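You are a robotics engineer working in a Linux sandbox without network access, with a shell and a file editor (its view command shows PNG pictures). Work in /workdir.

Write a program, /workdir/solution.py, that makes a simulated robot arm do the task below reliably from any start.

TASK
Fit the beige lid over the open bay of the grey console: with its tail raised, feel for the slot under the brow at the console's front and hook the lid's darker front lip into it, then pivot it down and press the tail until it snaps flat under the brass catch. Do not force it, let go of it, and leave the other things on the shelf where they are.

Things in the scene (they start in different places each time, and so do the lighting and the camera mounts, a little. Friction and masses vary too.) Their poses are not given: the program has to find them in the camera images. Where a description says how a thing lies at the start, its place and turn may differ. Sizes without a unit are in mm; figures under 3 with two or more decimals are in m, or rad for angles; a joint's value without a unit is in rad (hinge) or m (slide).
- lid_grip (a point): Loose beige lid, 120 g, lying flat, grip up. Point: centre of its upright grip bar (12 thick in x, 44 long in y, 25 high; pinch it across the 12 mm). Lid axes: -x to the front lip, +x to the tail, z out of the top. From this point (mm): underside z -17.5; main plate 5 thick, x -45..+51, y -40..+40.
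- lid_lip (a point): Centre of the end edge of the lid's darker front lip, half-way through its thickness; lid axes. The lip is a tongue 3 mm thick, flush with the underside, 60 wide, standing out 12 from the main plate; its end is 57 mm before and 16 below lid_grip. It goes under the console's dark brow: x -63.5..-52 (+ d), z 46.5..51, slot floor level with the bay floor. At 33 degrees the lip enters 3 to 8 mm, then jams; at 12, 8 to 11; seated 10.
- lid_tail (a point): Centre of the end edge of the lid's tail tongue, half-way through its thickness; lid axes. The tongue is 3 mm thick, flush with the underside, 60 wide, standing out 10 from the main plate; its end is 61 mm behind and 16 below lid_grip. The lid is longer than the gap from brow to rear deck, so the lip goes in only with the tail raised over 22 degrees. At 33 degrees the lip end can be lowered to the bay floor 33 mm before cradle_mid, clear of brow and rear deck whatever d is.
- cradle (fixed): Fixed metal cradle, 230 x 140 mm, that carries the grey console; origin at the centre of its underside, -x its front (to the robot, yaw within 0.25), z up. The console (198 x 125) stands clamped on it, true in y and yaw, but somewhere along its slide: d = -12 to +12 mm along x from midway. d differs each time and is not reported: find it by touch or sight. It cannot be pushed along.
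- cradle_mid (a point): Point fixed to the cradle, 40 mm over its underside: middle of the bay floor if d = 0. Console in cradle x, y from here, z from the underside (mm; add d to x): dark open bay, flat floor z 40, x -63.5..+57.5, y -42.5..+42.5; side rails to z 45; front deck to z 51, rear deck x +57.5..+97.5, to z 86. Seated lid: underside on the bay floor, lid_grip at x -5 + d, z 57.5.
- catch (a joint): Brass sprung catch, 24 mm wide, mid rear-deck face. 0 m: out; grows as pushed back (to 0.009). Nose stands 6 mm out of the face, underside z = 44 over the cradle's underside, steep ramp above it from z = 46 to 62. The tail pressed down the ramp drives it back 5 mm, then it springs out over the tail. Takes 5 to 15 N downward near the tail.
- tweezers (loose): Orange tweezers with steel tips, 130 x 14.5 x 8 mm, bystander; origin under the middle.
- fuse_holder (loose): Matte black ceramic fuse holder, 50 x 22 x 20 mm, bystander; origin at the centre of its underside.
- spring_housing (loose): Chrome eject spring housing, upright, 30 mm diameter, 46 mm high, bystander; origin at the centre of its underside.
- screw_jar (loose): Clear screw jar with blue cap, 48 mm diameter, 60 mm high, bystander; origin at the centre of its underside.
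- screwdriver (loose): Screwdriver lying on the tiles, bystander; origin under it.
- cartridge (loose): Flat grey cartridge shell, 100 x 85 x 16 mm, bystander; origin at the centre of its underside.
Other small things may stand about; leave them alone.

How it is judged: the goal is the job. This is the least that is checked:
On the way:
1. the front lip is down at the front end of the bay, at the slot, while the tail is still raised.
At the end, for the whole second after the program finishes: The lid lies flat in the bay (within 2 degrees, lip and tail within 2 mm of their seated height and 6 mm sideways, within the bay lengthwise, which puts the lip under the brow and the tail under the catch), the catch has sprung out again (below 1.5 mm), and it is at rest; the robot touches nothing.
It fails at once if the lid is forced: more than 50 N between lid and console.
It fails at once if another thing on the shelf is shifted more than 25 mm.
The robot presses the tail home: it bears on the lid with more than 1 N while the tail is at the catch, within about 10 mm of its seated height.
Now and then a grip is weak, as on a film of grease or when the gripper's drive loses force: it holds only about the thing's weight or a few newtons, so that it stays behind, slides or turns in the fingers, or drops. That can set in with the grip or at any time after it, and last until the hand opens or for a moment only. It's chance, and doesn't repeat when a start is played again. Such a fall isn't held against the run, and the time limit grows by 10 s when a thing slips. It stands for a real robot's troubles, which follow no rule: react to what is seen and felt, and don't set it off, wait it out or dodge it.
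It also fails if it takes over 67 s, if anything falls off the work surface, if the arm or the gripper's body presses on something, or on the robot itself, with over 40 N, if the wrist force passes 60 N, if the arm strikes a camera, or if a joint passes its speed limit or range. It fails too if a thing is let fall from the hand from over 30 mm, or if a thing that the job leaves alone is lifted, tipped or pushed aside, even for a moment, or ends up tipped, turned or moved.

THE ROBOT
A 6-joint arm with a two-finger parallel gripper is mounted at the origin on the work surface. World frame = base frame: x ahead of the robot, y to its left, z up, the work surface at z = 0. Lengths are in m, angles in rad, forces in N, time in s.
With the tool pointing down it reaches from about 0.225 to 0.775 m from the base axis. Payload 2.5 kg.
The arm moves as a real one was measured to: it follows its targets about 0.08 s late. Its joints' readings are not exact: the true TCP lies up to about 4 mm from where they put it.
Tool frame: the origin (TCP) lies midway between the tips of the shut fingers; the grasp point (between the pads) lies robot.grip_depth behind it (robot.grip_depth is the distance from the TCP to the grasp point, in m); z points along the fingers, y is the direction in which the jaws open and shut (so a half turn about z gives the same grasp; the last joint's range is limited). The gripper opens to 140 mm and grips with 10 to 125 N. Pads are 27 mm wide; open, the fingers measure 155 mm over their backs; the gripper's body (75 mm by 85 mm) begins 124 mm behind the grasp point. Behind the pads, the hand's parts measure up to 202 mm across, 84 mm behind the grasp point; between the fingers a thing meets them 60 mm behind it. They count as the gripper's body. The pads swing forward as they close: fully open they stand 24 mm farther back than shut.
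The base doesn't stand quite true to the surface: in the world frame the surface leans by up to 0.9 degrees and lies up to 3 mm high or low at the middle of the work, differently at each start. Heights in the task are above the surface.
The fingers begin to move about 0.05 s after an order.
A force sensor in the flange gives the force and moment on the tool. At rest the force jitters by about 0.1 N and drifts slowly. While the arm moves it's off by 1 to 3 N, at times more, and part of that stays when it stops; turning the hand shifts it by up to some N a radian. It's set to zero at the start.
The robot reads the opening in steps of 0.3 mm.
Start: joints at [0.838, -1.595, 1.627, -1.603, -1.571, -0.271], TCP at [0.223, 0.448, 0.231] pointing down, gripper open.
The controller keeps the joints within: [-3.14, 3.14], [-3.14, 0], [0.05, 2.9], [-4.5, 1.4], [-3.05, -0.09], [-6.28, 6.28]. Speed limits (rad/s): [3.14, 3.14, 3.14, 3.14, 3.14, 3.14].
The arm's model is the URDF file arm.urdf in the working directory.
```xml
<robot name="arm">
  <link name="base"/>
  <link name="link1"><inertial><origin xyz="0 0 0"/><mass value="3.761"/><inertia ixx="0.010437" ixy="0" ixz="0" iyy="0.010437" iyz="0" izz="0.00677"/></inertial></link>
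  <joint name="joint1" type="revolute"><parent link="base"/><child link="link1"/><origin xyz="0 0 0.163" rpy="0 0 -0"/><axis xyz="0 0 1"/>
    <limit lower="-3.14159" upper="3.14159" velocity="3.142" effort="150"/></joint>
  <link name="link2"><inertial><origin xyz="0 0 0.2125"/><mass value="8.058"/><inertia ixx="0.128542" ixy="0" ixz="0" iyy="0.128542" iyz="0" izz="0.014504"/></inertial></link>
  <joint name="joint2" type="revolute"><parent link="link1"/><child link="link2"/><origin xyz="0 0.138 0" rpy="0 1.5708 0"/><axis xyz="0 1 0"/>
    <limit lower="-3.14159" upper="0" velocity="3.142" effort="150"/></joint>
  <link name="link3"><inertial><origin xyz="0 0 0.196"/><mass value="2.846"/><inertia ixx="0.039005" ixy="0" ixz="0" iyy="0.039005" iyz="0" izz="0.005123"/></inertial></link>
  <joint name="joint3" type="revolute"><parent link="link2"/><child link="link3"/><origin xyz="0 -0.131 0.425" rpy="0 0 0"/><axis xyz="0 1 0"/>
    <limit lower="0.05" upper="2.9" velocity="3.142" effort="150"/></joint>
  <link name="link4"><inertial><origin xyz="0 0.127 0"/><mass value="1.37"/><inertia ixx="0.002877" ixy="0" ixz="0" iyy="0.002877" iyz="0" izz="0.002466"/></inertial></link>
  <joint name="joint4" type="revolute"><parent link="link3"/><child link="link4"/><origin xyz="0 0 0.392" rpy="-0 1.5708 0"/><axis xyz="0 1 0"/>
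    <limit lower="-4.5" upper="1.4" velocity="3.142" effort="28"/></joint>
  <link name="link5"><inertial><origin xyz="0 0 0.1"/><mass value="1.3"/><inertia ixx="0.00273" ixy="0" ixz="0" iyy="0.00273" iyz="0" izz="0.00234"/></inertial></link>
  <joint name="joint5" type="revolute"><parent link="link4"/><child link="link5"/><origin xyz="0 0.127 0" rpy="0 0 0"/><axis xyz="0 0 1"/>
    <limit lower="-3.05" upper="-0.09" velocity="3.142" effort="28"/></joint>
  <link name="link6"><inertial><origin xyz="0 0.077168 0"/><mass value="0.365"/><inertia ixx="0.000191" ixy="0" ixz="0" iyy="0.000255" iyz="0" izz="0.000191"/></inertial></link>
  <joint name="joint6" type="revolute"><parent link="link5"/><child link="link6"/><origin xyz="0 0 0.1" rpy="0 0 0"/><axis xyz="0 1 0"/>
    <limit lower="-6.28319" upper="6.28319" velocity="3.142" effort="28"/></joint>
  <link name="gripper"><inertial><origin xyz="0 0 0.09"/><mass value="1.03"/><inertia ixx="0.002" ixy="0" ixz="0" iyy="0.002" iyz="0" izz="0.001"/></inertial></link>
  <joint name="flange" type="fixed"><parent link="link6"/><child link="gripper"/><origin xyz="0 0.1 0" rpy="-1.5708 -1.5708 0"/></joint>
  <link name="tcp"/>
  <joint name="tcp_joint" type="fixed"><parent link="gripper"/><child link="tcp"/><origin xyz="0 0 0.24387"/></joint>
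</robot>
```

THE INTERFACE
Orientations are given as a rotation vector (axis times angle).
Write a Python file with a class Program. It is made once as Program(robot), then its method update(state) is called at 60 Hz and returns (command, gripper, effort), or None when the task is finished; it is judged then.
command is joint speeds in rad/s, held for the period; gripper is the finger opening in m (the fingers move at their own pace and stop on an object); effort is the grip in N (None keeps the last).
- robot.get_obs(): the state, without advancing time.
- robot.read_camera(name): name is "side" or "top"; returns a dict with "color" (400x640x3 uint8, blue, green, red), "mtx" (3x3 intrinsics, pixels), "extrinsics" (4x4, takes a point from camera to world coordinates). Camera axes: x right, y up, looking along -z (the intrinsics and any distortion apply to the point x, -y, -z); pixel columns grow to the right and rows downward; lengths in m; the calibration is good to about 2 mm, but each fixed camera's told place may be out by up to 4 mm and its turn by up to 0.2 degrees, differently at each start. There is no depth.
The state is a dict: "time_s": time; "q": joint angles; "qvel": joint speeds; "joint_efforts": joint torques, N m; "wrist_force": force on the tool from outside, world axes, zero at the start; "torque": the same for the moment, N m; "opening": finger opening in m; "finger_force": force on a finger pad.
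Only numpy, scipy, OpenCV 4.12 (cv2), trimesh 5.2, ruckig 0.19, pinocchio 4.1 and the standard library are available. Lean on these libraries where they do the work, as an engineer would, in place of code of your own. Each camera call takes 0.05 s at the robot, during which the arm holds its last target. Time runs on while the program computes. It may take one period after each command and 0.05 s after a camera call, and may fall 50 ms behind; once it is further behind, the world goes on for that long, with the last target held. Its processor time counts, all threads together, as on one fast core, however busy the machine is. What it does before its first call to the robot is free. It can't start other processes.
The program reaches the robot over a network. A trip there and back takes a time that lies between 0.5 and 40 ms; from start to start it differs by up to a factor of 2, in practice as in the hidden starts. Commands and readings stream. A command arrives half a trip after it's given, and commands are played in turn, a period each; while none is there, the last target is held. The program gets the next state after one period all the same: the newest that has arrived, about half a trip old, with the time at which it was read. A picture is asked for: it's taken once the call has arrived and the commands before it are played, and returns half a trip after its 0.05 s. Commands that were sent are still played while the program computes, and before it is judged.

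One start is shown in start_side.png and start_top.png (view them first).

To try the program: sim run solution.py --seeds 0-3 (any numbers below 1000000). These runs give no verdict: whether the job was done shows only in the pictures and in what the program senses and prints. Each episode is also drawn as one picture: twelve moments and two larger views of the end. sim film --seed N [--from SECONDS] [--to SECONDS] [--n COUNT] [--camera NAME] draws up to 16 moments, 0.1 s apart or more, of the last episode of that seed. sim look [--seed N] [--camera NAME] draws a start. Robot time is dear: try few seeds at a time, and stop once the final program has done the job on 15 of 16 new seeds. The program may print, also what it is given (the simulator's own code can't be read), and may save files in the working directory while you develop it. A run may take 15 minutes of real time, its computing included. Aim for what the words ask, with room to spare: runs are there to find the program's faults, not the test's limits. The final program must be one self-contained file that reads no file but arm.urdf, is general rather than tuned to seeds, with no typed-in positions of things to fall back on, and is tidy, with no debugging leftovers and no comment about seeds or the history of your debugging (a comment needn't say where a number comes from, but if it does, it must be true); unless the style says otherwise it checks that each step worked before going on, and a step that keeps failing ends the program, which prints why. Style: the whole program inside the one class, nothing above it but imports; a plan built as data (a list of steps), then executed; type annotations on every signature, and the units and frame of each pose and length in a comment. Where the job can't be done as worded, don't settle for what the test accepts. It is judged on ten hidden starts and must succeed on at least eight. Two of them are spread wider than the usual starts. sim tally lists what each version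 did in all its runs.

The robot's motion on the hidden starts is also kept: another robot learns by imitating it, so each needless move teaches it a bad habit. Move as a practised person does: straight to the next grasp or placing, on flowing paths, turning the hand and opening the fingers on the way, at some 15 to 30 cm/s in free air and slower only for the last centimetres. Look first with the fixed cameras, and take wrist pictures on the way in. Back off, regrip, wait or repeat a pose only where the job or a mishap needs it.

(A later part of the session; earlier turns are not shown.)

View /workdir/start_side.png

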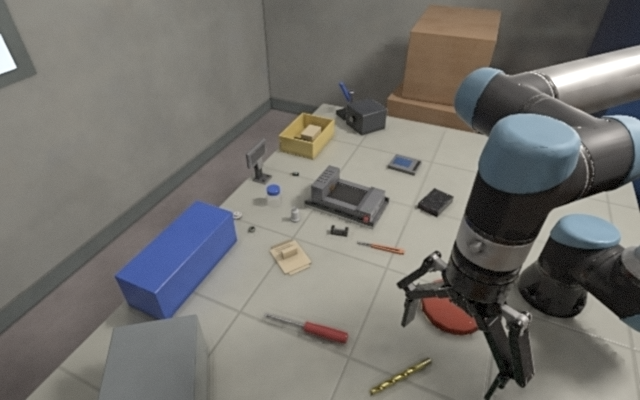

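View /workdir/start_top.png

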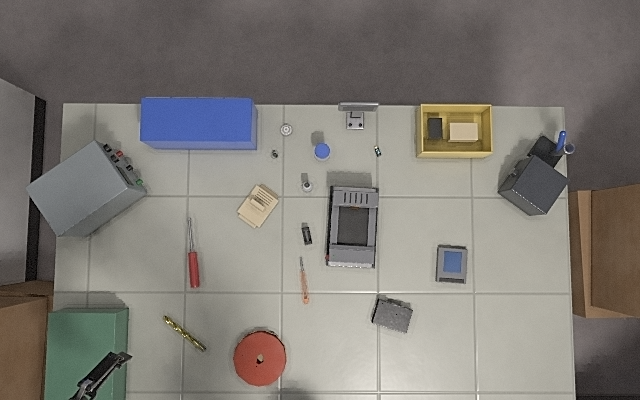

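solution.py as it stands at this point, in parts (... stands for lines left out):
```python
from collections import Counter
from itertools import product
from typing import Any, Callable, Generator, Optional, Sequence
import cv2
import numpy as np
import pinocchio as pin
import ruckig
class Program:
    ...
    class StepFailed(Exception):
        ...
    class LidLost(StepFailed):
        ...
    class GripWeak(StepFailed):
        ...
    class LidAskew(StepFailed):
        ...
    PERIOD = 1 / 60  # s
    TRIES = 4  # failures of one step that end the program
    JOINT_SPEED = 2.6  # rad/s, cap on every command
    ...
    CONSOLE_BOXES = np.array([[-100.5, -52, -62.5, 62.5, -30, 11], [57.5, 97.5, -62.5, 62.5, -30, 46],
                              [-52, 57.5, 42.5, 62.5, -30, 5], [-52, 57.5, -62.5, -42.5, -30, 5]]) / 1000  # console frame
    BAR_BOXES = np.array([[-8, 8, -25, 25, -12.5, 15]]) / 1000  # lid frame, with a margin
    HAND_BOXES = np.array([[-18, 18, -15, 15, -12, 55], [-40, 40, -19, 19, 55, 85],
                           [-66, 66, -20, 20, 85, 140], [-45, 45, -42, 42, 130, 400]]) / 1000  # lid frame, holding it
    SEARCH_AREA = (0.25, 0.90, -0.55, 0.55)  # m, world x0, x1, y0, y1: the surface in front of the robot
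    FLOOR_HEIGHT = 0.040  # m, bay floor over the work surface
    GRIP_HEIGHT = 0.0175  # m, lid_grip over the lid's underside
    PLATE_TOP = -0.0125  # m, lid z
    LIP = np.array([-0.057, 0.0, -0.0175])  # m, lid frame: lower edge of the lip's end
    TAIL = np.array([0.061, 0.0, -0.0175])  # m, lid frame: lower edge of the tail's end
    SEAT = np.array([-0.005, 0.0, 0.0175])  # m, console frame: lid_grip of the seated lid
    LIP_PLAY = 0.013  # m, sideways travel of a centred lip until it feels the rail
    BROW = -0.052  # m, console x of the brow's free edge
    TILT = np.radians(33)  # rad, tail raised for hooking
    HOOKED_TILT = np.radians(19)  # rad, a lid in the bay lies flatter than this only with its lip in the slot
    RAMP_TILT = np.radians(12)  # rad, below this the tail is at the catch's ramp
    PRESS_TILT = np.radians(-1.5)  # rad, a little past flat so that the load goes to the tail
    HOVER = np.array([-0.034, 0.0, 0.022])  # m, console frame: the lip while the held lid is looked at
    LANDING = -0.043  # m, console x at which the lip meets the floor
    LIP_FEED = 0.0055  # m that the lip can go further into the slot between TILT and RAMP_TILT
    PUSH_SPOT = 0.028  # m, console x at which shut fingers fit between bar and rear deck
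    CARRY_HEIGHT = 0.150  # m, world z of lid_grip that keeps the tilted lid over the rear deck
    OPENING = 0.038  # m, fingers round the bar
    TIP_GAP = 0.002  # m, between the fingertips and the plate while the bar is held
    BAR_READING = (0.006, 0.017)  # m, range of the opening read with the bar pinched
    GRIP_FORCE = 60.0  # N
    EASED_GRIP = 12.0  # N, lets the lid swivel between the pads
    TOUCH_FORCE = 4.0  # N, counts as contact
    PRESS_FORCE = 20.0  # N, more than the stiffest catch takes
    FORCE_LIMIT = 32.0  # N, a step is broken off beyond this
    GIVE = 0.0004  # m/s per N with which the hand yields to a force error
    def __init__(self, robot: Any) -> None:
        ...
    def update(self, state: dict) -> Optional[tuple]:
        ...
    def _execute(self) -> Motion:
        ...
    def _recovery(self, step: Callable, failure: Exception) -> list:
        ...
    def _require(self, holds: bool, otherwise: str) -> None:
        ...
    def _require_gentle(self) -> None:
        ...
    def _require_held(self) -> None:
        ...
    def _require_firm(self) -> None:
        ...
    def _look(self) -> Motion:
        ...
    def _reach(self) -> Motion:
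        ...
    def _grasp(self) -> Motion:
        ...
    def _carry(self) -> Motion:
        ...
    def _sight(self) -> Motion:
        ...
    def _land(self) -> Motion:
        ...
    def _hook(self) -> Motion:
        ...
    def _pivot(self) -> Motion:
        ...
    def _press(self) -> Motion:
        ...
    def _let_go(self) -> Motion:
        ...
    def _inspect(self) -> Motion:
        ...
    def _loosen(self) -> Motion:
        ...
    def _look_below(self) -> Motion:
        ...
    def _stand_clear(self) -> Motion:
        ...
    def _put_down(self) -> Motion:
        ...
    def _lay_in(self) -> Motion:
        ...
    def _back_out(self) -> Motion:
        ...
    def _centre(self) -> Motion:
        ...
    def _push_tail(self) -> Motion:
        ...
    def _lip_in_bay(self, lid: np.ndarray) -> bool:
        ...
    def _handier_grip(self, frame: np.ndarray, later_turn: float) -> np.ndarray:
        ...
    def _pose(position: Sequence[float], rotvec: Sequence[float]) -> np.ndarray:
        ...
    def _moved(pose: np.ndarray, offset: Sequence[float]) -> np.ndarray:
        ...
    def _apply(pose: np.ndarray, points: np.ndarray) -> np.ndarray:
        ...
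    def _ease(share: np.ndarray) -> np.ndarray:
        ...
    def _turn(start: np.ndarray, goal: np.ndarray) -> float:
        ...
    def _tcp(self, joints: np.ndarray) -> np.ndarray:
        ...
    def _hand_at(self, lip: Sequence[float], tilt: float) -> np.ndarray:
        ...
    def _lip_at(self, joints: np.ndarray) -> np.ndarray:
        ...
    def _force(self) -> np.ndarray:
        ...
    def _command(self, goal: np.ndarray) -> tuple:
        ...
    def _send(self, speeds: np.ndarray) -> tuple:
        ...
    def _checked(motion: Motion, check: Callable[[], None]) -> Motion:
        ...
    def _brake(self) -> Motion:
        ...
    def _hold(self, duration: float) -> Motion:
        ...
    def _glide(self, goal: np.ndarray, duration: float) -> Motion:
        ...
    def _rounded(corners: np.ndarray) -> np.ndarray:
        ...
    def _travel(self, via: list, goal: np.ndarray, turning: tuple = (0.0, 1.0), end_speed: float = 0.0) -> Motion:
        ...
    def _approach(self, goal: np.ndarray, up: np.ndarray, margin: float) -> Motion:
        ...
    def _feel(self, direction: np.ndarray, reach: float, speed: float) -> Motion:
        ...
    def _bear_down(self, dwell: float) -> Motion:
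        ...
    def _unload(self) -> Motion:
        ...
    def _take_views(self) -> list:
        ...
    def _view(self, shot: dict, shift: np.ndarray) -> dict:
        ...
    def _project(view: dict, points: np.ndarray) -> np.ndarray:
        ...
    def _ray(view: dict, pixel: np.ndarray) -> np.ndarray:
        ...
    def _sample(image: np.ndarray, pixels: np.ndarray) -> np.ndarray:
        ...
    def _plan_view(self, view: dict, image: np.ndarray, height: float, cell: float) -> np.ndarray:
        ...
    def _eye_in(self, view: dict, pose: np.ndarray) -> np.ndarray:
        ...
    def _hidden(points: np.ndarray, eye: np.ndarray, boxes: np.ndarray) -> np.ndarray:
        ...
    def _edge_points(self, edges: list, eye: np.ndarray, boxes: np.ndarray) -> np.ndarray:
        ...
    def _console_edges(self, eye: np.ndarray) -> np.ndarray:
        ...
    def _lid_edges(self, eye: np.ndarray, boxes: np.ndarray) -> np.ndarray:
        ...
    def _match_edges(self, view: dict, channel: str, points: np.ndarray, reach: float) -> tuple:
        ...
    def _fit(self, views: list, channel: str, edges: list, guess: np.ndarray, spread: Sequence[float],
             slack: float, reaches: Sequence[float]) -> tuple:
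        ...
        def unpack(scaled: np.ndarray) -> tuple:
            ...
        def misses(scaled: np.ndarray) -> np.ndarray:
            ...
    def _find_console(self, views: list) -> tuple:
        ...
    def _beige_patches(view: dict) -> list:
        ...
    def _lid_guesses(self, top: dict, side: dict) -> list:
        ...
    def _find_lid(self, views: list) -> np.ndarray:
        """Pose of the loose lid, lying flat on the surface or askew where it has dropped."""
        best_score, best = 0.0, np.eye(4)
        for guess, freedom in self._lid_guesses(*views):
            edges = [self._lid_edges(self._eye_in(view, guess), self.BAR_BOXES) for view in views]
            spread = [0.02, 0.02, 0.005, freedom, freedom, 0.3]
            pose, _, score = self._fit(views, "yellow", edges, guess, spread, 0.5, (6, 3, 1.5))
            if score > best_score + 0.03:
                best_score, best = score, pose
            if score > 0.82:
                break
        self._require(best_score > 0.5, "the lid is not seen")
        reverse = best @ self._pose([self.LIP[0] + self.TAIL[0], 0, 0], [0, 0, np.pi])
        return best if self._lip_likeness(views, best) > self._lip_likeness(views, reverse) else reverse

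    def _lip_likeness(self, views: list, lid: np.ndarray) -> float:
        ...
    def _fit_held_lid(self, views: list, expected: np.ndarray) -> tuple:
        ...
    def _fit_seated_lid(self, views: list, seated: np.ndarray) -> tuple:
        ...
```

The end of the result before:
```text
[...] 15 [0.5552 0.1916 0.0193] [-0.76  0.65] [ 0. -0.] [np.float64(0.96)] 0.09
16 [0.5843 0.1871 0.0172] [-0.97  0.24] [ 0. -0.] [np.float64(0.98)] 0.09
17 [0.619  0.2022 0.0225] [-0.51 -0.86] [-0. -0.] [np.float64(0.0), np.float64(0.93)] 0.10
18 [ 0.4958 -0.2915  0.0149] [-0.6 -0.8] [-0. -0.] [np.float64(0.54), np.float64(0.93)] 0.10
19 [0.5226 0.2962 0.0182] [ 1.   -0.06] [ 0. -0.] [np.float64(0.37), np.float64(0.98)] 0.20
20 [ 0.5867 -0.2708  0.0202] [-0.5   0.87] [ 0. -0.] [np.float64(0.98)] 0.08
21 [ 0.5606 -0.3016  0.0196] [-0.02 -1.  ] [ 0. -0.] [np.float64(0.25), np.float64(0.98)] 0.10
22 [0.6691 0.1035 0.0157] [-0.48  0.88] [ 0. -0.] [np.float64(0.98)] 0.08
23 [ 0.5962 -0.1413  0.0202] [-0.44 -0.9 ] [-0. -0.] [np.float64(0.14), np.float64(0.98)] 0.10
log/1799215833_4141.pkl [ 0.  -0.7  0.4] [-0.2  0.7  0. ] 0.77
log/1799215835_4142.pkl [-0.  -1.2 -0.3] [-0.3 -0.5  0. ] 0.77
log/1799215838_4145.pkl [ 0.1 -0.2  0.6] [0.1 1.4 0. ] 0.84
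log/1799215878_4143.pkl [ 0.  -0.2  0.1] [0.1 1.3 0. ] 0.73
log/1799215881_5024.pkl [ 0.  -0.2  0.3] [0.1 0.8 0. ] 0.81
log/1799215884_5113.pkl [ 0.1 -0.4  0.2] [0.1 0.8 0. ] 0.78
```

```bash
cd /workdir; sed -i 's/best_score > 0.5,/best_score > 0.62,/' solution.py; cat solution.py devtail.py devtug.py > dev.py; sim run dev.py --seeds 7-10,3 | grep -v drawn; python3 plot.py _land $(ls log/*|tail -3)
```

View /workdir/pics/p.png

```text
seed 7: ran (17.93 s)
  peaks (forces smoothed over 0.04 s; joint_speed as a share of its limit): {'wrist_N': 19.41, 'joint_speed': 0.47}
  printed:
    lid in console [-173.  361.  -21.] [-0.   0.  41.7] 0
    held [4.5 2.2 1. ] [ 0.7 -0.   0. ] 0.88
    seated [0.  0.1 0.7] [-0.  -0.3 -0. ] 0.65
    tug Fz [ -3.9  -9.7 -16.9]
    The lid is seated.
    _look@0.0 _reach@0.0 _grasp@3.0 _carry@3.7 _sight@6.1 _land@6.3 _hook@7.3 _pivot@8.6 _press@10.8 _let_go@11.5 _inspect@12.4 end@16.6
    log/1799216230_9613.pkl
seed 8: ran (19.49 s)
  peaks (forces smoothed over 0.04 s; joint_speed as a share of its limit): {'wrist_N': 20.61, 'joint_speed': 0.82}
  printed:
    lid in console [  32.9 -242.6  -22.3] [   0.   -0. -161.] 0
    held [ 0.2 -9.7  1.5] [ 0.4 -0.   0. ] 0.93
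    seated [ 0.1 -0.4  0.4] [ 0.1  1.  -0. ] 0.85
    tug Fz [  2.2  -6.2 -19.5]
    The lid is seated.
    _look@0.0 _reach@0.0 _grasp@4.1 _carry@4.7 _sight@7.8 _land@7.9 _hook@8.9 _pivot@10.2 _press@12.4 _let_go@13.0 _inspect@13.9 end@18.2
    log/1799216238_9614.pkl
seed 9: ran (19.42 s)
  peaks (forces smoothed over 0.04 s; joint_speed as a share of its limit): {'wrist_N': 31.08, 'joint_speed': 0.51}
  printed:
    lid in console [ -11.4 -509.3  -21.1] [-0.  -0.  62.7] 0
    held [ 4.1  8.  -2.1] [ 2.7 -0.   0. ] 0.8
    seated [0.  0.7 0.2] [0.  1.4 0. ] 0.88
    tug Fz [ -6.  -18.2 -29.3]
    The lid is seated.
    _look@0.0 _reach@0.0 _grasp@4.2 _carry@4.8 _sight@7.7 _land@7.8 _hook@9.0 _pivot@10.2 _press@12.4 _let_go@13.0 _inspect@13.9 end@18.1
    log/1799216240_9617.pkl
seed 10: ran (19.28 s)
  peaks (forces smoothed over 0.04 s; joint_speed as a share of its limit): {'wrist_N': 27.22, 'joint_speed': 0.35}
  printed:
    lid in console [ 160.6 -450.5  -25.4] [-0.  -0.  29.9] 0
    held [0.8 3.3 0.5] [ 1. -0.  0.] 0.94
    seated [ 0.1  0.4 -0.6] [0.1 1.8 0. ] 0.71
    tug Fz [ -6.4 -15.4 -27.9]
    The lid is seated.
    _look@0.0 _reach@0.0 _grasp@4.3 _carry@4.9 _sight@7.6 _land@7.8 _hook@8.8 _pivot@10.0 _press@12.2 _let_go@12.8 _inspect@13.7 end@18.0
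    log/1799216243_9618.pkl
seed 3: ran (18.72 s)
  peaks (forces smoothed over 0.04 s; joint_speed as a share of its limit): {'wrist_N': 23.79, 'joint_speed': 0.37}
  printed:
    lid in console [150.4 387.9 -20.8] [ -0.    0.  104.1] 0
    held [ 1.8 -0.4 -0. ] [-1. -0.  0.] 0.8
    seated [-0.  -1.  -0.4] [-0.3 -0.8 -0. ] 0.72
    tug Fz [ -4.7 -13.2 -21.3]
    The lid is seated.
    _look@0.0 _reach@0.0 _grasp@3.7 _carry@4.4 _sight@6.9 _land@7.0 _hook@8.2 _pivot@9.4 _press@11.7 _let_go@12.2 _inspect@13.2 end@17.4
    log/1799216275_10662.pkl
5 run
```

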